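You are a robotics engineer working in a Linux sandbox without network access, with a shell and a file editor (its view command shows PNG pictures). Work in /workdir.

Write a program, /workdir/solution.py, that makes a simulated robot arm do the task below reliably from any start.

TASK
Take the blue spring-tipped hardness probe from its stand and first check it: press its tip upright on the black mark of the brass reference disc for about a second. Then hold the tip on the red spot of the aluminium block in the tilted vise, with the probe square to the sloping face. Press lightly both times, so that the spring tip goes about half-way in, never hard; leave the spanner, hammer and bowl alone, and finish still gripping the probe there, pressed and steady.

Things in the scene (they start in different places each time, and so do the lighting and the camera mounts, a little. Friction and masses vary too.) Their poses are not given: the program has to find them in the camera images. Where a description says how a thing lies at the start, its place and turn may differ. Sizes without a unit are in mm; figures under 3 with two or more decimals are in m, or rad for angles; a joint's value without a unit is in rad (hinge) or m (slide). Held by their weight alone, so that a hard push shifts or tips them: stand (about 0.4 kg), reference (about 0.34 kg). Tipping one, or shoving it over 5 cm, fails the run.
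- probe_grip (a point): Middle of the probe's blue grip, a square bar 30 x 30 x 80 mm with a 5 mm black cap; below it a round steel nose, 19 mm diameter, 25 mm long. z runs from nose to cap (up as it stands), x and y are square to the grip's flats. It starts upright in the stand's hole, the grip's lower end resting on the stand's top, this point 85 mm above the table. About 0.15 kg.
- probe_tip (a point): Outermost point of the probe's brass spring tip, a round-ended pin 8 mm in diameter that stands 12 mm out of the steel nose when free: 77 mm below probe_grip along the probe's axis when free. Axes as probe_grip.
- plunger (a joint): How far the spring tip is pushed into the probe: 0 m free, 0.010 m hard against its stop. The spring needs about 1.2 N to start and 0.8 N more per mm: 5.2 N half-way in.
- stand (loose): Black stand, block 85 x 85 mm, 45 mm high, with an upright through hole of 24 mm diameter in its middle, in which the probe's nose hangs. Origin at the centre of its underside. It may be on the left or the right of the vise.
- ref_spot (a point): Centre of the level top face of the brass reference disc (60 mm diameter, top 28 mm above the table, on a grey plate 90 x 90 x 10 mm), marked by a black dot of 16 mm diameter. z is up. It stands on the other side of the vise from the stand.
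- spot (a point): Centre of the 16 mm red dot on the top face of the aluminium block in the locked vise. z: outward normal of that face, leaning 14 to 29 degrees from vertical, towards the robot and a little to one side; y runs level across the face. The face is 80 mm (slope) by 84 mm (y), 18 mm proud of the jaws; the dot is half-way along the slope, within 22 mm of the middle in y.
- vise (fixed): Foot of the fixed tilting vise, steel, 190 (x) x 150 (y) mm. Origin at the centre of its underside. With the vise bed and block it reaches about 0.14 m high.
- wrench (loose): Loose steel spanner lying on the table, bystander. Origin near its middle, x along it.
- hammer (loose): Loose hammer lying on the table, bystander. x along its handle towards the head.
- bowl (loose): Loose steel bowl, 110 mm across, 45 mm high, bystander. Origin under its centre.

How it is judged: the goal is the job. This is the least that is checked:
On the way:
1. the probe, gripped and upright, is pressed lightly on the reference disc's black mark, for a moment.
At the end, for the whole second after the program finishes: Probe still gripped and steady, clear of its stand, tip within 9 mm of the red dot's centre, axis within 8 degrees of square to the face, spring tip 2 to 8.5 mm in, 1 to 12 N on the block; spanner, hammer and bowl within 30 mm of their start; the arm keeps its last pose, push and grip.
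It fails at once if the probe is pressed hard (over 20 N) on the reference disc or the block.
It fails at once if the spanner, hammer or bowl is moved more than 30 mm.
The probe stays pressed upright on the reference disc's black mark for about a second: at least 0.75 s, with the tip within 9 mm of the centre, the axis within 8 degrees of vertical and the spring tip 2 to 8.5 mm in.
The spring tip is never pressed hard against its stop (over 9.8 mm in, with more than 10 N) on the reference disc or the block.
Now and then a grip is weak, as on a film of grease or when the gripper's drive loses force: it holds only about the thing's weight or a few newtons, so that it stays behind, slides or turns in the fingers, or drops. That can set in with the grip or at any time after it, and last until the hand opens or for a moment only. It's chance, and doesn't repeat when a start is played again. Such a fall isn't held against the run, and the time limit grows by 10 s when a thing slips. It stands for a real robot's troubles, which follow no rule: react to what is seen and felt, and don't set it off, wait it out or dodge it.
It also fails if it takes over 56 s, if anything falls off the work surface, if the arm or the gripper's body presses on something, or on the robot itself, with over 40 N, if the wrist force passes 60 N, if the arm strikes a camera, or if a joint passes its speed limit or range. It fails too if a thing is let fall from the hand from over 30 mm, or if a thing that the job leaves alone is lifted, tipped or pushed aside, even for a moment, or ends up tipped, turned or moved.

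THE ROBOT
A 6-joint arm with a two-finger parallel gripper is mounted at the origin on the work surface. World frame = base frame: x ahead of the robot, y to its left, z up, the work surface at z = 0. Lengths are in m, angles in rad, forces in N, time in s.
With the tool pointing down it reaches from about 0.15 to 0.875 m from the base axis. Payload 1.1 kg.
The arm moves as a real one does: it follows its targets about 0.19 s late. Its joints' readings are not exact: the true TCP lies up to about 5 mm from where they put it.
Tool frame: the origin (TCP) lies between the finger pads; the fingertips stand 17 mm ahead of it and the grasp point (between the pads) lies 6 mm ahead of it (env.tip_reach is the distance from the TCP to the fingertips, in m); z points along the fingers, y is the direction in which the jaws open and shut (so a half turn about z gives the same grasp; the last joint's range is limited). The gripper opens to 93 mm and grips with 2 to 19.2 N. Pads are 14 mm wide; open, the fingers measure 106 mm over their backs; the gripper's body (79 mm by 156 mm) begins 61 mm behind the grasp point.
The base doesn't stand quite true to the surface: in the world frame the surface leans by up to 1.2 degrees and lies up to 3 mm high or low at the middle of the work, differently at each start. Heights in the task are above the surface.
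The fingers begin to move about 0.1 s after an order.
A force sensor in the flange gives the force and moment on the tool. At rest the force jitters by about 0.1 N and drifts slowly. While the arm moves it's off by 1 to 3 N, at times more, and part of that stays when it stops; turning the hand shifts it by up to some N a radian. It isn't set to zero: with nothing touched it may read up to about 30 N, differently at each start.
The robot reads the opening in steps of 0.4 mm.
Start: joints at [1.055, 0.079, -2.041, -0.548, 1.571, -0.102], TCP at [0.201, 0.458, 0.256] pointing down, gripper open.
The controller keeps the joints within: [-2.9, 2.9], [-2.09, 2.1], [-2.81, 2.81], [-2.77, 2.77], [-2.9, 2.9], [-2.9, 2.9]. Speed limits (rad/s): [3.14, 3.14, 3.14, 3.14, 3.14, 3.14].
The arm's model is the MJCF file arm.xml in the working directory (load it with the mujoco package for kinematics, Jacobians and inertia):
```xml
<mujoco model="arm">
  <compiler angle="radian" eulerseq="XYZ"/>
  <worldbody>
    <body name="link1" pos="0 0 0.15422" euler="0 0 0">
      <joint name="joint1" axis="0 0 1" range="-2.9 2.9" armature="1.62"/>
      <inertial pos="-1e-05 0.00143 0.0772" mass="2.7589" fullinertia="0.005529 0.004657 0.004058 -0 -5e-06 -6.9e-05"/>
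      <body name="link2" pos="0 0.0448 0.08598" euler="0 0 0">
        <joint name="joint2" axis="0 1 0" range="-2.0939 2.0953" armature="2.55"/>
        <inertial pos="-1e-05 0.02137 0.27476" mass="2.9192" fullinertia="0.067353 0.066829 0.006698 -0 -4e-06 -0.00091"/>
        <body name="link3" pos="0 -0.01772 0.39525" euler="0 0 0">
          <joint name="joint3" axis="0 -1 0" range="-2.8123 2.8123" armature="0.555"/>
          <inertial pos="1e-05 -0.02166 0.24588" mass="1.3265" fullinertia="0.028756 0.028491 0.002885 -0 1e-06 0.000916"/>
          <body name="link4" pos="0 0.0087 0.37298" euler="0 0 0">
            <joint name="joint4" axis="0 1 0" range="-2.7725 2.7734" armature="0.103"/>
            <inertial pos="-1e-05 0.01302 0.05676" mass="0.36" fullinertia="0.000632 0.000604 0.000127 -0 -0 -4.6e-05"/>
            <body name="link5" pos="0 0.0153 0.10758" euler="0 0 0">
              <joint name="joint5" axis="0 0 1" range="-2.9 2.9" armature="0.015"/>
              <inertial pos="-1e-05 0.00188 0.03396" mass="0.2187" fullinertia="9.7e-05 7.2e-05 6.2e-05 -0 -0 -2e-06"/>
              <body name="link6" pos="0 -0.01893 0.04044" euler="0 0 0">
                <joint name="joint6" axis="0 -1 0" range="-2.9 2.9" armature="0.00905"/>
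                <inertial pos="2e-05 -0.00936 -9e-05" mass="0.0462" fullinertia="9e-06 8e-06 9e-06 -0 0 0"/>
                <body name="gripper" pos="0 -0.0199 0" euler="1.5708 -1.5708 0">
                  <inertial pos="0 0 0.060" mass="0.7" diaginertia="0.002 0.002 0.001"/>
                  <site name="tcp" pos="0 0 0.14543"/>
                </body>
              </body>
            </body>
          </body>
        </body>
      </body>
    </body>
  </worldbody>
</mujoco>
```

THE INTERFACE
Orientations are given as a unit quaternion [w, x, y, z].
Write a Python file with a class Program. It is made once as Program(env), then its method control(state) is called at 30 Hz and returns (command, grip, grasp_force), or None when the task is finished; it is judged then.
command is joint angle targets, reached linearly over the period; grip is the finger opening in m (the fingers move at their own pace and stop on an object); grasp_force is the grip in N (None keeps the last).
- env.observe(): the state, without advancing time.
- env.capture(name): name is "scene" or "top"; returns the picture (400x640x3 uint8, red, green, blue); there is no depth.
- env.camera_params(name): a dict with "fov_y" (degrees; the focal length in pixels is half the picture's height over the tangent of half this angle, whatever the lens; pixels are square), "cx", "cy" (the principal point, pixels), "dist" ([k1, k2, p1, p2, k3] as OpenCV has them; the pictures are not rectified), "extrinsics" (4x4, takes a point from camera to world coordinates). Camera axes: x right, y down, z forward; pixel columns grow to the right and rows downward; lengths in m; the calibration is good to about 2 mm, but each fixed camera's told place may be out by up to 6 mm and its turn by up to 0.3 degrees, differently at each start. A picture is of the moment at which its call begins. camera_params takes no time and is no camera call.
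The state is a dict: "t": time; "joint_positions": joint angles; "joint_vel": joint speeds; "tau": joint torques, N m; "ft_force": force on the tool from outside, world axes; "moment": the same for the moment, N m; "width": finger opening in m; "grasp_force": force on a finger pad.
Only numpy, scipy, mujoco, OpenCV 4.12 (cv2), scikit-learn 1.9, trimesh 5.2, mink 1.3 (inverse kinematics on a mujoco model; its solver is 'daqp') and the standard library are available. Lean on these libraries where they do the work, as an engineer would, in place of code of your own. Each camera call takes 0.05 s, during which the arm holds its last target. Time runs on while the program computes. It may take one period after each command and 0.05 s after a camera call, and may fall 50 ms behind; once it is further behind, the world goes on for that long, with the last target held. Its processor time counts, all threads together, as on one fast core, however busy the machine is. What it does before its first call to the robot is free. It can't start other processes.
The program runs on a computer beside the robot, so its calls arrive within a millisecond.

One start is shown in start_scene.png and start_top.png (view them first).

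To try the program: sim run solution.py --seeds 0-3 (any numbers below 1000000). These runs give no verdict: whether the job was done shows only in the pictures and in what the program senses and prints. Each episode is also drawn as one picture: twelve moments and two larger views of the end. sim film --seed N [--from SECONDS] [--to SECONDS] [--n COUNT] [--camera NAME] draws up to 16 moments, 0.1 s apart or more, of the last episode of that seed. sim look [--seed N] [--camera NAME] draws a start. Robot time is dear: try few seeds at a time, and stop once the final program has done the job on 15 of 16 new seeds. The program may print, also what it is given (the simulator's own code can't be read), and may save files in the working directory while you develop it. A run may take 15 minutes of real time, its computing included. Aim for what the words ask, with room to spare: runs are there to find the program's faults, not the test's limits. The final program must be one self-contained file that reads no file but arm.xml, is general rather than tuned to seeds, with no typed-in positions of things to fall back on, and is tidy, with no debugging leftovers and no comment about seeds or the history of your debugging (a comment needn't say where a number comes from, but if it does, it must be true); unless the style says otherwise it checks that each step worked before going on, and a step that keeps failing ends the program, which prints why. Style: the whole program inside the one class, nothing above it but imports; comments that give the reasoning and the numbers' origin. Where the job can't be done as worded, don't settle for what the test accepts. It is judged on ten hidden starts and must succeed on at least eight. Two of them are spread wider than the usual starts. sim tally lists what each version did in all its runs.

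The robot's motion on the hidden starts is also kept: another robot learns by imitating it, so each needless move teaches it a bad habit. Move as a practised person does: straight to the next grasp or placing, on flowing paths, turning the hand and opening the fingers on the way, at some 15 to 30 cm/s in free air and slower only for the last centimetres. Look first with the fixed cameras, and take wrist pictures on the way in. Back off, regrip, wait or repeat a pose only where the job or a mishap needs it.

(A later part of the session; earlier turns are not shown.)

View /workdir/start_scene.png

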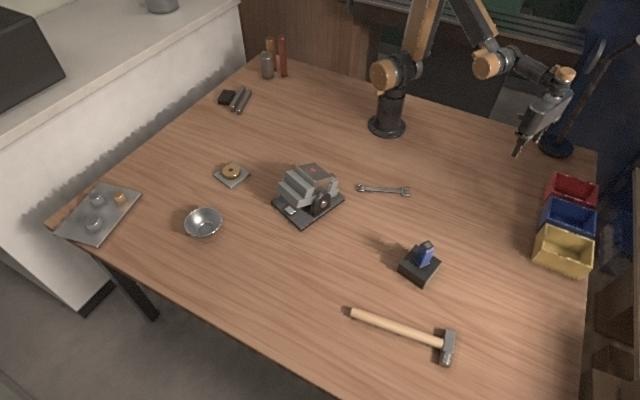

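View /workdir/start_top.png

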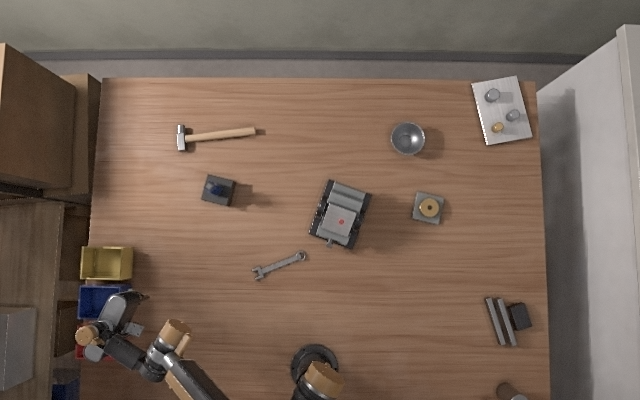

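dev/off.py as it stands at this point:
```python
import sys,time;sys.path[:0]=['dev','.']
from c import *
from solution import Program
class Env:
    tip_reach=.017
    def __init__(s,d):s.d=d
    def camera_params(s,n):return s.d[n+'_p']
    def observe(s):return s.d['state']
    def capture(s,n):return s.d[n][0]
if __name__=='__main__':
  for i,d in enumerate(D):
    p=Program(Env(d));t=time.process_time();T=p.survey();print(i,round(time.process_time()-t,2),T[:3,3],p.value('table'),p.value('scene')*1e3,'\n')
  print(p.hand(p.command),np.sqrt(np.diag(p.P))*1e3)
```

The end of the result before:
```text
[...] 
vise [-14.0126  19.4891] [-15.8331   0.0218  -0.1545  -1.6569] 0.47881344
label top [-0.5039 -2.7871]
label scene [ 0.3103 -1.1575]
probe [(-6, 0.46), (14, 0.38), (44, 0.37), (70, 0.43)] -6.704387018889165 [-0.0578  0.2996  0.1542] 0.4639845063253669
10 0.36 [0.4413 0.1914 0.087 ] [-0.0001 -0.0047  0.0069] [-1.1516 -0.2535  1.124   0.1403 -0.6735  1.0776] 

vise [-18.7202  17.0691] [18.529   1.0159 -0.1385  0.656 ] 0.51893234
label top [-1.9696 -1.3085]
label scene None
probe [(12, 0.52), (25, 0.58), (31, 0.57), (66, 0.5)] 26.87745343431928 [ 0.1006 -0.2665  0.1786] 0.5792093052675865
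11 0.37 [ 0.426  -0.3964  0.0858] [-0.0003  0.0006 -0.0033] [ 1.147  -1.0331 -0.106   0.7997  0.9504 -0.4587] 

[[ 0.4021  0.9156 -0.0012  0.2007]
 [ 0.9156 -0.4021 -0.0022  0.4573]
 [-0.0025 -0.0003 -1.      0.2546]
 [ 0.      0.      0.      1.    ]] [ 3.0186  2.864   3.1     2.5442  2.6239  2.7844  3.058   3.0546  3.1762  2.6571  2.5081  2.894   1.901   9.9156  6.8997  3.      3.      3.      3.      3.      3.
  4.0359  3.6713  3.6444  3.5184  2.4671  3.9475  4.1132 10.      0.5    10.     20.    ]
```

```bash
cd /workdir; cat > dev/wrap.txt <<'E'


import pickle, time
_Base = Program
class _Env:
    def __init__(s, env, owner): s.e=env; s.o=owner; s.tip_reach=env.tip_reach
    def observe(s): return s.e.observe()
    def camera_params(s,n): return s.e.camera_params(n)
    def capture(s,n):
        st=s.e.observe(); im=s.e.capture(n); s.o.pics.append((s.o.tag,n,st,im,s.o.x.copy(),getattr(s.o,'grasp',None))); return im
class Program(_Base):
    def __init__(s, env):
        s.pics=[]; s.log=[]; s.tag=''
        super().__init__(_Env(env,s))
    def dev(s,tag):
        s.tag=tag
        for n in s.CAMERAS: s.env.capture(n)
        s.tag=''
    def control(s, st):
        t=time.process_time(); out=super().control(st); s.log.append((st,s.command.copy(),s.width,time.process_time()-t))
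        if out is None:
            name='data/r_%d.pkl'%(int(abs(s.lens['top']['extrinsics'][0][3])*1e9)%10**7)
            pickle.dump(dict(pics=s.pics,log=s.log,lens=s.lens,x=s.x),open(name,'wb')); print('FILE',name)
        return out
E
cat solution.py dev/wrap.txt > dev/logged.py; time sim run dev/logged.py --seeds 0-2
```

```text
seed 0: ran (19.04 s, 0.14 s of it while the program computed)
  peaks (forces smoothed over 0.04 s; joint_speed as a share of its limit): {'wrist_N': 4.17, 'joint_speed': 0.24}
  printed:
    vise [-18.8094348   23.72783539] [18.23143069  1.50950173 -0.53767084  0.17006863] 0.4539009
    label top [-0.10363267 -0.78554778]
    label scene [ 0.00656433 -0.37486979]
    probe [(10, 0.4), (32, 0.47), (45, 0.49), (54, 0.46)] 42.66127331243927 [ 0.60273378  0.42661327 -0.05004367] 0.49314417049895937
    FILE data/r_9135576.pkl
seed 1: ran (20.67 s, 0.17 s of it while the program computed)
  peaks (forces smoothed over 0.04 s; joint_speed as a share of its limit): {'wrist_N': 4.09, 'joint_speed': 0.23}
  printed:
    vise [18.15586344 19.40242386] [-4.1762999  -1.09171622 -0.41752467 -0.31323051] 0.54856324
    label top [-0.70005854 -0.76749844]
    label scene [-0.06746549 -0.38606041]
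    probe [(19, 0.4), (33, 0.45), (41, 0.48), (55, 0.44)] 39.98097993566109 [-0.25173668 -0.34234966 -0.04878129] 0.49359246336326296
    FILE data/r_1111876.pkl
seed 2: ran (21.27 s, 0.17 s of it while the program computed)
  peaks (forces smoothed over 0.04 s; joint_speed as a share of its limit): {'wrist_N': 4.16, 'joint_speed': 0.31}
  printed:
    vise [-16.62617961  21.54464864] [ 9.19659865  0.36955688 -0.15689376 -1.31727066] 0.5532253
    label top [ 0.52710757 -0.21563889]
    label scene [0.40129271 0.4475507 ]
    probe [(0, 0.5), (21, 0.45), (42, 0.44), (71, 0.46)] 0.2552148490394098 [ 0.75079001 -0.98454747 -0.18901251] 0.5060915068333959
    FILE data/r_7145778.pkl
seed 0 drawn, picture: /workdir/pics/film_15_0.png
seed 1 drawn, picture: /workdir/pics/film_15_1.png
seed 2 drawn, picture: /workdir/pics/film_15_2.png
3 run

real	0m36.424s
user	0m0.044s
sys	0m0.012s
```

```bash
cd /workdir; cat > dev/show.py <<'E'
import sys;sys.path[:0]=['dev','.']
from off import *
try:
    import matplotlib;matplotlib.use('Agg');import matplotlib.pyplot as plt
except Exception as e: plt=None;print(e)
rows=[]
for f in sys.argv[1:]:
    r=pickle.load(open(f'data/r_{f}.pkl','rb'));d={n+'_p':r['lens'][n] for n in r['lens']};d['state']=r['log'][0][0];p=Program(Env(d))
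    for cam in('scene','top'):
        rows.append(np.hstack([crop(cv2.copyMakeBorder(im,60,60,60,60,0),p.project(n,p.hand(st['joint_positions'])[:3,3])+60,45,3,cv2.INTER_CUBIC) for tag,n,st,im,x,g in r['pics'] if n==cam and tag and tag[-1]!='0']))
    if f==sys.argv[1]:
      for k,(st,c,w,dt) in enumerate(r['log']):
        if k%3==0:
            a=p.hand(st['joint_positions'])[:3,3];b=p.hand(c)[:3,3]
            print('%.2f'%st['t'],(a*1e3).round(1),((b-a)*1e3).round(1),(st['ft_force']-d['state']['ft_force']).round(1),(st['moment']-d['state']['moment']).round(2),round(st['width']*1e3,1),round(st['grasp_force'],1),round(dt*1e3))
cv2.imwrite('/tmp/a.png',(255*(np.vstack(rows)/255.)**.75).astype(np.uint8)[...,::-1])
E
python dev/show.py 9135576 1111876 7145778
```

View /tmp/a.png

View /workdir/pics/film_15_0.png

```text
No module named 'matplotlib'
0.00 [200.7 457.3 254.6] [ 0.5 -1.1  0.2] [0. 0. 0.] [0. 0. 0.] 93.2 0.0 344
0.34 [200.7 457.3 254.6] [ 2.7 -5.7  0.8] [-0.1  0.1  0.2] [-0.    0.01  0.  ] 93.2 0.0 1
0.44 [201.4 455.9 254.4] [  7.4 -15.8   2.6] [-0.5  0.2  0.1] [0.02 0.01 0.  ] 79.2 0.0 0
0.54 [203.8 450.3 254.9] [ 13.2 -28.    4.4] [-0.9  0.7 -1.1] [0.03 0.03 0.  ] 75.4 0.0 1
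0.64 [209.1 439.2 256.6] [ 19.  -40.7   5.7] [-0.7  1.8  0.3] [ 0.04  0.02 -0.  ] 75.0 0.0 0
0.74 [217.3 422.3 259.2] [ 22.6 -49.    6.1] [-1.8  0.4 -0.5] [ 0.04  0.02 -0.01] 75.0 0.0 1
0.84 [227.7 400.8 262.1] [ 23.9 -52.8   5.8] [-0.4 -0.2 -0.3] [0.02 0.01 0.  ] 75.0 0.0 0
0.94 [239.1 377.  265.2] [ 24.3 -54.3   5.2] [-0.7 -0.9 -0.8] [ 0. -0.  0.] 75.0 0.0 0
1.04 [250.8 352.3 267.9] [ 24.4 -54.9   4.6] [0.  1.1 0.6] [ 0.01  0.01 -0.  ] 75.0 0.0 0
1.14 [262.5 327.2 270.4] [ 24.5 -55.1   4.1] [ 0.4  1.  -0.1] [ 0.01 -0.01 -0.01] 75.0 0.0 0
1.24 [274.3 302.  272.7] [ 24.5 -55.2   3.6] [-0.7  1.2 -0.2] [ 0.  0. -0.] 75.0 0.0 1
1.34 [286.1 276.7 274.7] [ 24.5 -55.3   3.1] [ 0.   0.6 -1.6] [-0.01 -0.01  0.  ] 75.0 0.0 0
1.44 [297.8 251.4 276.4] [ 24.6 -55.4   2.5] [ 0.8 -0.9 -0.4] [-0.01 -0.03 -0.01] 75.0 0.0 0
1.54 [309.6 226.1 277.9] [ 24.6 -55.4   1.9] [ 0.4  1.  -0.3] [-0.01 -0.01 -0.  ] 75.0 0.0 0
1.64 [321.4 200.8 279.1] [ 24.7 -55.5   1.2] [1.8 0.1 1.7] [-0.01 -0.04 -0.01] 75.0 0.0 0
1.74 [333.1 175.5 280. ] [ 24.7 -55.6   0.4] [1.8 0.5 0.2] [-0.01 -0.06 -0.02] 75.0 0.0 1
1.84 [344.7 150.1 280.3] [ 25.  -55.7  -0.2] [ 1.5  0.  -0.5] [-0.02 -0.04 -0.01] 75.0 0.0 0
1.94 [355.5 124.6 280.3] [ 26.  -55.6  -0.9] [ 2.9 -0.  -0.5] [-0.01 -0.05 -0.01] 75.0 0.0 0
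2.04 [367.1  99.4 280.2] [ 26.2 -55.7  -2.1] [ 2.7  0.1 -0.5] [-0.01 -0.06 -0.01] 75.0 0.0 0
2.14 [378.8  74.2 279.6] [ 26.3 -55.8  -3.5] [1.3 0.8 0.1] [-0.02 -0.06 -0.01] 75.0 0.0 0
2.24 [390.6  48.9 278.5] [ 26.3 -55.8  -5. ] [ 2.5 -1.   0.4] [-0.03 -0.07 -0.01] 75.0 0.0 2
2.34 [402.3  23.7 276.7] [ 26.3 -55.8  -6.9] [ 3.   0.4 -0.3] [-0.04 -0.07 -0.02] 75.0 0.0 1
2.44 [414.   -1.5 274.3] [ 26.2 -55.6  -9.2] [ 2.5  0.5 -1.1] [-0.04 -0.07 -0.01] 75.0 0.0 0
2.54 [425.7 -26.6 270.9] [ 26.1 -55.3 -12. ] [ 1.  -0.9  0.1] [-0.04 -0.08 -0.02] 75.0 0.0 0
2.64 [437.3 -51.6 266.5] [ 25.7 -54.6 -15.6] [ 3.  -0.7 -0.2] [-0.04 -0.08 -0.01] 75.0 0.0 2
2.74 [448.8 -76.3 260.6] [ 25.1 -53.2 -20.6] [ 3.3  0.4 -1.4] [-0.05 -0.07 -0.01] 75.0 0.0 0
2.84 [ 460.2 -100.6  252.7] [ 23.8 -50.4 -27.6] [ 3.1 -1.3  0.2] [-0.06 -0.08 -0.02] 75.0 0.0 0
2.94 [ 471.  -123.9  242.2] [ 20.7 -43.9 -37.1] [ 4.5 -0.3  0.4] [-0.07 -0.1  -0.02] 75.0 0.0 1
3.04 [ 480.9 -145.2  227.7] [ 14.3 -30.1 -42.7] [ 3.2 -1.1  1.7] [-0.06 -0.11 -0.03] 75.0 0.0 0
3.14 [ 488.1 -161.4  209.2] [  7.8 -15.3 -38.8] [ 3.5 -2.   0.4] [-0.12 -0.1  -0.02] 75.0 0.0 0
3.24 [ 492.3 -170.8  191.1] [  3.6  -5.8 -27.7] [ 3.9 -1.9  0.3] [-0.1  -0.11 -0.01] 75.0 0.0 0
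3.34 [ 494.2 -174.9  177. ] [  1.7  -1.7 -16.3] [ 3.5 -2.1 -0.6] [-0.09 -0.09 -0.01] 75.0 0.0 11
3.54 [ 495.5 -176.5  164.5] [ 0.3 -0.  -9.6] [ 3.4 -1.2 -0.4] [-0.05 -0.09 -0.02] 75.0 0.0 0
3.64 [ 496.1 -176.8  161.6] [ -0.2   0.3 -19.6] [ 3.1 -1.7 -0.4] [-0.07 -0.09 -0.02] 75.0 0.0 0
3.74 [ 496.4 -176.9  155. ] [ -0.6   0.5 -31.6] [ 3.  -1.6  0.5] [-0.06 -0.08 -0.02] 75.0 0.0 0
3.84 [ 496.4 -176.9  142.5] [ -0.6   0.6 -33.3] [ 3.6 -1.3  0.8] [-0.07 -0.08 -0.02] 75.0 0.0 0
3.94 [ 496.1 -176.8  126.9] [ -0.3   0.5 -24.9] [ 2.9 -0.7 -1. ] [-0.07 -0.08 -0.02] 75.0 0.0 0
4.04 [ 495.6 -176.5  113.6] [  0.2   0.2 -12.5] [ 3.5 -1.2  0.3] [-0.07 -0.1  -0.02] 75.0 0.0 0
4.14 [ 495.4 -176.5  105.8] [ 0.4  0.1 -4.7] [ 3.3 -2.1 -0.5] [-0.07 -0.1  -0.02] 75.0 0.0 0
4.24 [ 495.6 -176.6  103. ] [ 0.1  0.2 -1.9] [ 3.6 -1.5  0.6] [-0.07 -0.1  -0.03] 75.0 0.0 0
4.34 [ 495.8 -176.7  102.2] [-0.1  0.3 -1.1] [ 3.4 -1.4 -0.2] [-0.08 -0.1  -0.02] 75.0 0.0 8
4.54 [ 495.8 -176.6  101.6] [-0.1  0.3 -0.5] [ 3.3 -1.3  0. ] [-0.07 -0.1  -0.02] 75.0 0.0 0
4.64 [ 495.8 -176.6  101.4] [-0.   0.3 -0.3] [ 3.6 -1.6  0.1] [-0.08 -0.1  -0.02] 56.5 0.0 0
4.74 [ 495.8 -176.6  101.4] [-0.   0.3 -0.2] [ 2.9 -0.4 -1.5] [ 0.22  0.13 -0.  ] 29.9 19.3 0
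4.84 [ 495.8 -176.6  101.3] [-0.   0.3 -0.2] [ 3.6 -1.4  0.4] [-0.11 -0.12 -0.01] 29.9 19.2 0
4.94 [ 495.8 -176.6  101.3] [-0.   0.3 -0.2] [ 3.7 -1.7  0.3] [-0.11 -0.11 -0.02] 29.9 19.2 0
5.04 [ 495.8 -176.6  101.4] [-0.1  0.3 -0.2] [ 3.2 -2.6  0.2] [-0.19 -0.11 -0.02] 29.9 19.2 0
5.14 [ 495.8 -176.5  101.3] [-0.1  0.2 -0.2] [ 2.9 -2.1  1.7] [-0.17  0.04 -0.01] 29.9 19.1 0
5.24 [ 495.8 -176.5  101.3] [-0.1  0.2 -0.2] [ 2.7 -2.3  1.9] [-0.19  0.04 -0.01] 29.9 19.1 0
5.34 [ 495.8 -176.5  101.3] [-0.1  0.2 -0.2] [ 2.9 -2.5  2.1] [-0.2   0.03 -0.01] 29.9 19.1 0
5.44 [ 495.8 -176.5  101.3] [-0.1  0.2 -0.2] [ 2.5 -2.2  2.2] [-0.22  0.03 -0.01] 29.9 19.1 0
5.54 [ 495.9 -176.5  101.3] [-0.1  0.2 -0.2] [ 3.  -2.7  1.6] [-0.22  0.03 -0.01] 29.9 19.1 0
5.64 [ 495.9 -176.5  101.3] [-0.1  0.2  0.9] [ 2.8 -2.4  2.2] [-0.22  0.06 -0.01] 29.9 19.1 15
5.84 [ 495.9 -176.5  101.3] [-0.1  0.2  6.1] [ 3.3 -2.9  3.9] [-0.24  0.05 -0.01] 29.9 19.1 1
5.94 [ 495.  -175.9  101.3] [ 0.8 -0.5 18.9] [ 4.3 -1.8 -1.3] [-0.1  -0.17 -0.03] 29.9 19.2 1
6.04 [ 493.7 -175.2  105.5] [ 2.2 -1.3 34.5] [ 4.4 -1.9 -2.9] [-0.2  -0.26 -0.03] 29.9 19.2 2
6.14 [ 493.9 -175.3  117.8] [ 2.2 -0.5 48.6] [ 3.  -1.1 -2.3] [-0.08 -0.11 -0.02] 29.9 19.2 1
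6.24 [ 494.2 -175.3  136.4] [ 2.3  3.2 57.8] [ 2.3 -1.2 -2.7] [-0.09 -0.09 -0.01] 29.9 19.2 3
6.34 [ 495.  -174.4  160.4] [ 2.4  9.4 60.8] [ 2.9 -1.9 -2.1] [-0.1  -0.11 -0.02] 29.9 19.2 2
6.44 [ 496.1 -171.1  186.8] [ 2.8 17.1 60.1] [ 2.8 -1.4 -3.1] [-0.1  -0.1  -0.02] 29.9 19.2 0
6.54 [ 497.2 -164.5  213.3] [ 3.5 25.4 57.1] [ 2.3 -2.6 -2. ] [-0.11 -0.09 -0.02] 29.9 19.2 2
6.64 [ 498.7 -154.1  238.8] [ 4.4 33.6 52.4] [ 3.8 -2.2 -1.7] [-0.11 -0.09 -0.02] 29.9 19.2 0
6.74 [ 500.6 -140.   262.5] [ 5.2 41.2 46.1] [ 2.9 -2.  -1.3] [-0.11 -0.07 -0.01] 29.9 19.2 2
6.84 [ 502.9 -122.3  283.5] [ 5.9 47.7 38.7] [ 3.9 -2.2 -1.2] [-0.11 -0.09 -0.02] 29.9 19.2 0
6.94 [ 505.5 -101.4  301.4] [ 6.5 52.8 30.7] [ 3.2 -1.7 -1.2] [-0.12 -0.09 -0.02] 29.9 19.2 0
7.04 [508.4 -78.  315.7] [ 6.9 56.5 22.5] [ 3.3 -2.2 -0.8] [-0.09 -0.09 -0.01] 29.9 19.2 1
7.14 [511.5 -52.7 326.3] [ 7.2 58.8 14.4] [ 3.1 -1.1 -0.1] [-0.09 -0.1  -0.02] 29.9 19.2 0
7.24 [514.8 -26.1 333.2] [ 7.4 60.1  6.5] [ 4.  -1.1 -2.8] [-0.1  -0.12 -0.02] 29.9 19.2 1
7.34 [517.9   1.1 337.7] [ 7.6 60.3 -2.3] [ 4.8 -2.3 -1.2] [-0.09 -0.09 -0.02] 29.9 19.2 0
7.44 [521.   28.5 337.8] [  7.8  59.5 -10.4] [ 2.5 -0.3 -2.1] [-0.09 -0.09 -0.02] 29.9 19.2 0
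7.54 [524.2  55.7 334. ] [  7.7  57.7 -17.9] [ 3.6 -0.4 -2. ] [-0.07 -0.09 -0.02] 29.9 19.2 4
7.64 [527.4  82.2 326.9] [  7.3  54.9 -25.4] [ 3.2 -1.8 -1.8] [-0.07 -0.11 -0.02] 29.9 19.2 1
7.74 [530.5 107.6 316.4] [  6.7  50.8 -32.8] [ 2.9 -0.8 -1.3] [-0.07 -0.08 -0.02] 29.9 19.2 2
7.84 [534.1 131.4 303.6] [  5.3  45.3 -41. ] [ 4.1 -1.  -0.8] [-0.06 -0.11 -0.01] 29.9 19.2 0
7.94 [536.9 153.  286.7] [  4.3  38.5 -47.8] [ 2.7 -0.8 -0.4] [-0.08 -0.09 -0.01] 29.9 19.2 0
8.04 [539.1 171.7 266.3] [  3.3  30.4 -53.3] [ 3.2 -0.7 -1.9] [-0.04 -0.11 -0.02] 29.9 19.2 2
8.14 [541.  187.  243.3] [  2.2  21.6 -56.7] [ 2.4 -1.5 -1.2] [-0.04 -0.09 -0.02] 29.9 19.2 0
8.24 [542.3 198.5 218.2] [  1.1  12.6 -52.6] [ 3.6 -0.9 -1. ] [-0.05 -0.1  -0.  ] 29.9 19.2 0
8.34 [542.8 205.7 193.2] [  0.6   5.9 -41.8] [ 2.9 -1.7 -0.6] [-0.05 -0.1  -0.02] 29.9 19.2 0
8.44 [542.7 209.3 172.1] [  0.6   2.3 -27.2] [ 2.6 -1.5 -2.2] [-0.06 -0.1  -0.02] 29.9 19.2 2
8.54 [542.5 210.8 157.1] [  0.9   0.8 -14.1] [ 3.6 -0.9 -2.4] [-0.05 -0.09 -0.02] 29.9 19.2 6
8.74 [543.2 211.5 145.7] [ 0.2  0.1 -2.6] [ 3.6 -1.4 -1.6] [-0.07 -0.1  -0.02] 29.9 19.2 0
8.84 [543.4 211.6 144.6] [-0.1 -0.  -1.6] [ 3.4 -1.2 -1.6] [-0.07 -0.1  -0.02] 29.9 19.2 0
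8.94 [543.5 211.6 144.1] [-0.1 -0.  -1. ] [ 3.5 -1.4 -1.7] [-0.07 -0.08 -0.02] 29.9 19.2 0
9.04 [543.5 211.6 143.7] [-0.1 -0.  -0.6] [ 3.2 -1.4 -1.4] [-0.08 -0.08 -0.02] 29.9 19.2 7
9.24 [543.4 211.6 143.3] [-0.  -0.  -0.2] [ 3.  -1.5 -1.5] [-0.08 -0.08 -0.02] 29.9 19.2 0
9.34 [543.4 211.6 143.2] [-0.  -0.  -1.5] [ 3.4 -1.3 -1.5] [-0.08 -0.08 -0.01] 29.9 19.2 0
9.44 [543.4 211.6 142.8] [-0.1 -0.  -2.5] [ 2.9 -1.3 -0.8] [-0.08 -0.08 -0.02] 29.9 19.2 0
9.54 [543.4 211.6 141.7] [-0.  -0.  -2.9] [ 3.5 -1.5 -2. ] [-0.08 -0.09 -0.02] 29.9 19.2 2
9.64 [543.4 211.6 140.4] [-0.   0.  -2.9] [ 3.9 -2.  -1.5] [-0.09 -0.09 -0.01] 29.9 19.2 0
9.74 [543.4 211.6 139. ] [ 0.  0. -3.] [ 2.9 -1.6 -1.6] [-0.08 -0.09 -0.02] 29.9 19.2 0
9.84 [543.4 211.6 137.6] [ 0.  0. -3.] [ 3.6 -1.7 -1. ] [-0.08 -0.09 -0.02] 29.9 19.2 0
9.94 [543.4 211.6 136.2] [-0.  0. -3.] [ 3.5 -1.3 -1.5] [-0.08 -0.09 -0.02] 29.9 19.2 1
10.04 [543.4 211.6 134.9] [-0.  0. -3.] [ 2.9 -1.2 -1.4] [-0.07 -0.09 -0.02] 29.9 19.2 0
10.14 [543.4 211.6 133.5] [-0.   0.1 -3. ] [ 3.4 -0.8 -1.5] [-0.06 -0.1  -0.03] 29.9 19.2 0
10.24 [543.4 211.6 132.1] [-0.   0.1 -3. ] [ 3.3 -1.2 -1.2] [-0.07 -0.1  -0.02] 29.9 19.2 1
10.34 [543.4 211.6 130.7] [-0.   0.1 -3. ] [ 3.5 -1.6 -1.6] [-0.08 -0.09 -0.02] 29.9 19.2 1
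10.44 [543.4 211.6 129.3] [-0.   0.1 -3. ] [ 3.3 -0.7 -1.3] [-0.07 -0.09 -0.03] 29.9 19.2 0
10.54 [543.4 211.6 127.9] [-0.  0. -3.] [ 3.7 -1.2 -1.5] [-0.06 -0.09 -0.01] 29.9 19.2 2
10.64 [543.3 211.7 126.5] [ 0.  -0.1 -3. ] [ 3.5 -1.9 -1.6] [-0.08 -0.1  -0.02] 29.9 19.2 1
10.74 [543.4 211.8 125.2] [-0.1 -0.1 -2.7] [ 3.3 -1.6  0.3] [-0.08 -0.01 -0.01] 29.9 19.1 2
10.84 [543.7 211.9 124.3] [-0.4 -0.2 -1.8] [ 3.  -1.4  0.7] [-0.09  0.02 -0.02] 29.9 19.1 0
10.94 [543.7 211.9 123.6] [-0.4 -0.2 -1.1] [ 3.  -1.5  1.2] [-0.09  0.02 -0.02] 29.9 19.1 0
11.04 [543.7 211.9 123.3] [-0.3 -0.2 -1.1] [ 2.8 -1.3  1.4] [-0.09  0.01 -0.01] 29.9 19.1 0
11.14 [543.7 211.8 123. ] [-0.3 -0.2 -1.3] [ 2.4 -1.6  1.7] [-0.09 -0.   -0.02] 29.9 19.1 1
11.24 [543.6 211.8 122.7] [-0.3 -0.2 -1.4] [ 3.  -1.4  1.3] [-0.1  -0.01 -0.01] 29.9 19.2 0
11.34 [543.6 211.8 122.3] [-0.3 -0.2 -1.4] [ 2.8 -1.2  1.6] [-0.1  -0.02 -0.01] 29.9 19.2 0
11.44 [543.6 211.8 121.8] [-0.3 -0.1 -1.3] [ 2.9 -1.7  1.9] [-0.1  -0.02 -0.01] 29.9 19.2 1
11.54 [543.6 211.8 121.4] [-0.3 -0.1 -1.2] [ 3.  -1.5  2.3] [-0.1  -0.05 -0.02] 29.9 19.2 0
11.64 [543.6 211.8 121. ] [-0.3 -0.1 -0.9] [ 2.7 -1.6  3.3] [-0.1  -0.06 -0.02] 29.9 19.2 0
11.74 [543.6 211.8 120.7] [-0.3 -0.1 -0.8] [ 3.3 -1.6  3.1] [-0.11 -0.07 -0.01] 29.9 19.2 0
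11.84 [543.6 211.8 120.5] [-0.3 -0.1 -0.6] [ 3.2 -1.7  3.2] [-0.11 -0.1  -0.02] 29.9 19.2 2
11.94 [543.6 211.8 120.4] [-0.2 -0.1 -0.5] [ 3.7 -1.   3.4] [-0.1  -0.14 -0.01] 29.9 19.2 0
12.04 [543.5 211.8 120.2] [-0.2 -0.1 -0.5] [ 3.7 -1.5  3.6] [-0.11 -0.16 -0.02] 29.9 19.2 0
12.14 [543.5 211.8 120.1] [-0.2 -0.1 -0.4] [ 3.9 -1.5  3.3] [-0.11 -0.18 -0.02] 29.9 19.2 1
12.24 [543.5 211.8 120. ] [-0.2 -0.1  0.4] [ 4.  -1.4  3.4] [-0.11 -0.2  -0.03] 29.9 19.2 13
12.44 [543.5 211.8 119.9] [-0.2 -0.1  6. ] [ 3.8 -1.   3.8] [-0.11 -0.23 -0.03] 29.9 19.2 0
12.54 [543.  211.6 120.1] [ 0.4 -0.3 18.7] [ 5.  -0.6  3.2] [ 0.02 -0.45 -0.03] 29.9 19.2 0
12.64 [541.4 211.2 124.3] [ 1.2 -6.1 33.1] [ 3.7 -0.7 -0.2] [-0.01 -0.23 -0.02] 29.9 19.2 0
12.74 [540.1 209.8 135.1] [ -0.  -19.   43.6] [ 3.2 -1.  -2.3] [-0.02 -0.1  -0.02] 29.9 19.2 1
12.84 [541.  203.8 153.7] [ -4.8 -31.2  44.2] [ 2.8 -0.4 -1.8] [-0.01 -0.12 -0.01] 29.9 19.2 1
12.94 [539.3 191.5 173.6] [ -7.7 -38.8  41. ] [ 3.7 -1.3 -2.2] [-0.03 -0.06 -0.02] 29.9 19.2 0
13.04 [536.2 175.  192.4] [ -9.  -43.6  36.1] [ 4.4 -1.5 -0.8] [-0.02 -0.03 -0.01] 29.9 19.2 0
13.14 [532.3 156.1 209.2] [ -8.5 -47.2  30.8] [ 4.2 -2.2 -1.2] [-0.    0.05  0.01] 29.9 19.2 0
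13.24 [528.4 135.5 223.5] [ -6.  -50.8  24.8] [ 3.1 -0.7 -2.1] [0.02 0.13 0.03] 29.9 19.1 0
13.34 [525.3 113.4 235.2] [ -1.  -52.   15.8] [ 4.  -0.9 -0.8] [0.05 0.2  0.03] 29.9 19.1 1
13.44 [524.1  90.1 243.5] [  5.3 -44.4   1.1] [2.2 0.2 0.1] [0.06 0.26 0.05] 29.9 19.1 1
13.54 [525.6  68.7 246.5] [  9.1 -27.6 -13.6] [ 2.8 -0.5 -0.9] [0.02 0.29 0.03] 29.9 19.1 1
13.64 [529.4  53.4 243.2] [  8.  -13.2 -16.6] [ 2.7 -2.2 -1.1] [-0.01  0.29  0.02] 29.9 19.2 0
13.74 [532.9  45.7 235. ] [ 4.9 -5.6 -9.4] [ 3.4 -1.5 -0.6] [0.04 0.28 0.04] 29.9 19.1 8
13.94 [536.6  41.3 226.9] [ 1.2 -1.2 -1.2] [ 2.5 -1.1 -0.7] [0.08 0.32 0.06] 29.9 19.2 0
14.04 [537.1  40.8 226.2] [ 0.6 -0.8 -0.6] [ 3.  -0.6 -0.5] [0.09 0.32 0.06] 29.9 19.1 0
14.14 [537.4  40.5 225.9] [ 0.4 -0.5 -0.3] [ 3.3 -0.8 -1. ] [0.09 0.31 0.06] 29.9 19.1 0
14.24 [537.5  40.4 225.8] [ 0.3 -0.3 -0.1] [ 3.2 -0.9 -0.3] [0.09 0.32 0.05] 29.9 19.1 9
14.44 [537.5  40.1 225.5] [ 0.2 -0.1  0.1] [ 3.3 -1.  -0.6] [0.07 0.31 0.06] 29.9 19.1 0
14.54 [537.6  40.1 225.5] [ 0.8 -0.2 -1.1] [ 3.1 -1.2 -0.5] [0.08 0.31 0.05] 29.9 19.2 0
14.64 [537.7  40.  225.1] [ 1.1 -0.3 -2. ] [ 3.1 -1.5 -0.9] [0.07 0.31 0.05] 29.9 19.1 0
14.74 [538.   39.9 224. ] [ 1.4 -0.4 -2.2] [ 3.2 -1.3 -1. ] [0.08 0.31 0.06] 29.9 19.1 0
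14.84 [538.5  39.7 222.9] [ 1.4 -0.4 -2.4] [ 3.2 -1.4 -0.8] [0.08 0.31 0.05] 29.9 19.1 0
14.94 [539.2  39.5 221.8] [ 1.3 -0.4 -2.5] [ 3.3 -1.7 -0.7] [0.08 0.3  0.05] 29.9 19.1 0
15.04 [539.7  39.3 220.6] [ 1.2 -0.4 -2.6] [ 2.9 -1.3 -0.7] [0.07 0.31 0.05] 29.9 19.1 1
15.14 [540.3  39.2 219.4] [ 1.2 -0.4 -2.7] [ 2.6 -1.1 -0.6] [0.08 0.32 0.06] 29.9 19.2 0
15.24 [540.9  39.  218.1] [ 1.2 -0.4 -2.7] [ 3.7 -1.1 -0.5] [0.07 0.3  0.06] 29.9 19.1 0
15.34 [541.4  38.8 216.9] [ 1.2 -0.4 -2.7] [ 3.1 -1.5 -0.8] [0.07 0.3  0.06] 29.9 19.1 0
15.44 [541.9  38.6 215.6] [ 1.2 -0.4 -2.8] [ 3.2 -1.5 -0.6] [0.07 0.31 0.06] 29.9 19.1 0
15.54 [542.5  38.5 214.3] [ 1.2 -0.4 -2.8] [ 3.1 -1.7 -0.6] [0.06 0.32 0.05] 29.9 19.1 0
15.64 [543.   38.3 213. ] [ 1.1 -0.4 -2.8] [ 4.1 -1.6 -0.8] [0.07 0.29 0.06] 29.9 19.1 0
15.74 [543.6  38.1 211.8] [ 1.1 -0.4 -2.8] [ 4.3 -1.2 -0.4] [0.07 0.29 0.05] 29.9 19.1 0
15.84 [544.1  37.9 210.5] [ 1.1 -0.4 -2.8] [ 3.4 -0.9 -0.9] [0.08 0.31 0.05] 29.9 19.1 1
15.94 [544.6  37.7 209.2] [ 1.1 -0.4 -2.8] [ 3.4 -0.5 -0.8] [0.1  0.3  0.05] 29.9 19.1 1
16.04 [545.2  37.5 207.9] [ 1.1 -0.4 -2.8] [ 3.4 -1.5 -0.2] [0.08 0.31 0.05] 29.9 19.1 1
16.14 [545.8  37.4 207. ] [ 0.8 -0.4 -2.7] [ 2.3 -0.7  1.2] [0.09 0.43 0.04] 29.9 19.1 0
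16.24 [546.4  37.3 205.9] [ 0.3 -0.2 -1.6] [ 1.5 -1.   2.2] [0.09 0.46 0.04] 29.9 19.1 0
16.34 [546.7  37.2 205.2] [ 0.  -0.2 -0.9] [ 1.3 -1.   2.5] [0.09 0.48 0.04] 29.9 19.1 0
16.44 [546.8  37.1 204.9] [-0.  -0.1 -0.8] [ 0.7 -1.   2.7] [0.09 0.48 0.04] 29.9 19.1 0
16.54 [546.8  37.1 204.7] [ 0.  -0.1 -0.9] [ 1.  -0.8  2.9] [0.09 0.46 0.04] 29.9 19.1 1
16.64 [546.9  37.1 204.5] [ 0.  -0.1 -0.9] [ 1.  -0.4  3.3] [0.1  0.45 0.05] 29.9 19.1 0
16.74 [547.   37.  204.3] [ 0.  -0.1 -0.8] [ 1.1 -0.6  3.3] [0.1  0.44 0.05] 29.9 19.1 2
16.84 [547.1  37.  204. ] [-0.  -0.1 -0.7] [ 1.5 -0.4  3.2] [0.1  0.4  0.05] 29.9 19.1 2
16.94 [547.1  36.9 203.8] [-0.  -0.1 -0.7] [ 0.9 -0.7  3.5] [0.09 0.39 0.05] 29.9 19.1 1
17.04 [547.2  36.9 203.6] [-0.  -0.1 -0.6] [ 0.8 -1.   4.2] [0.09 0.37 0.04] 29.9 19.1 2
17.14 [547.3  36.9 203.5] [-0.1 -0.  -0.5] [ 1.4 -0.3  4.2] [0.08 0.35 0.05] 29.9 19.1 0
17.24 [547.3  36.9 203.4] [-0.1 -0.  -0.4] [ 1.5 -0.5  4.2] [0.08 0.34 0.05] 29.9 19.1 2
17.34 [547.3  36.8 203.3] [-0.1 -0.  -0.4] [ 1.5 -0.7  4.2] [0.06 0.31 0.05] 29.9 19.1 0
17.44 [547.3  36.8 203.2] [-0.1 -0.  -0.4] [ 1.3 -1.   4.2] [0.06 0.3  0.05] 29.9 19.1 0
17.54 [547.4  36.8 203.1] [-0.1 -0.  -0.3] [ 1.5 -1.1  4.7] [0.04 0.27 0.05] 29.9 19.2 1
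17.64 [547.4  36.8 203. ] [-0.1  0.  -0.3] [ 1.5 -1.1  4.2] [0.04 0.27 0.05] 29.9 19.2 12
```

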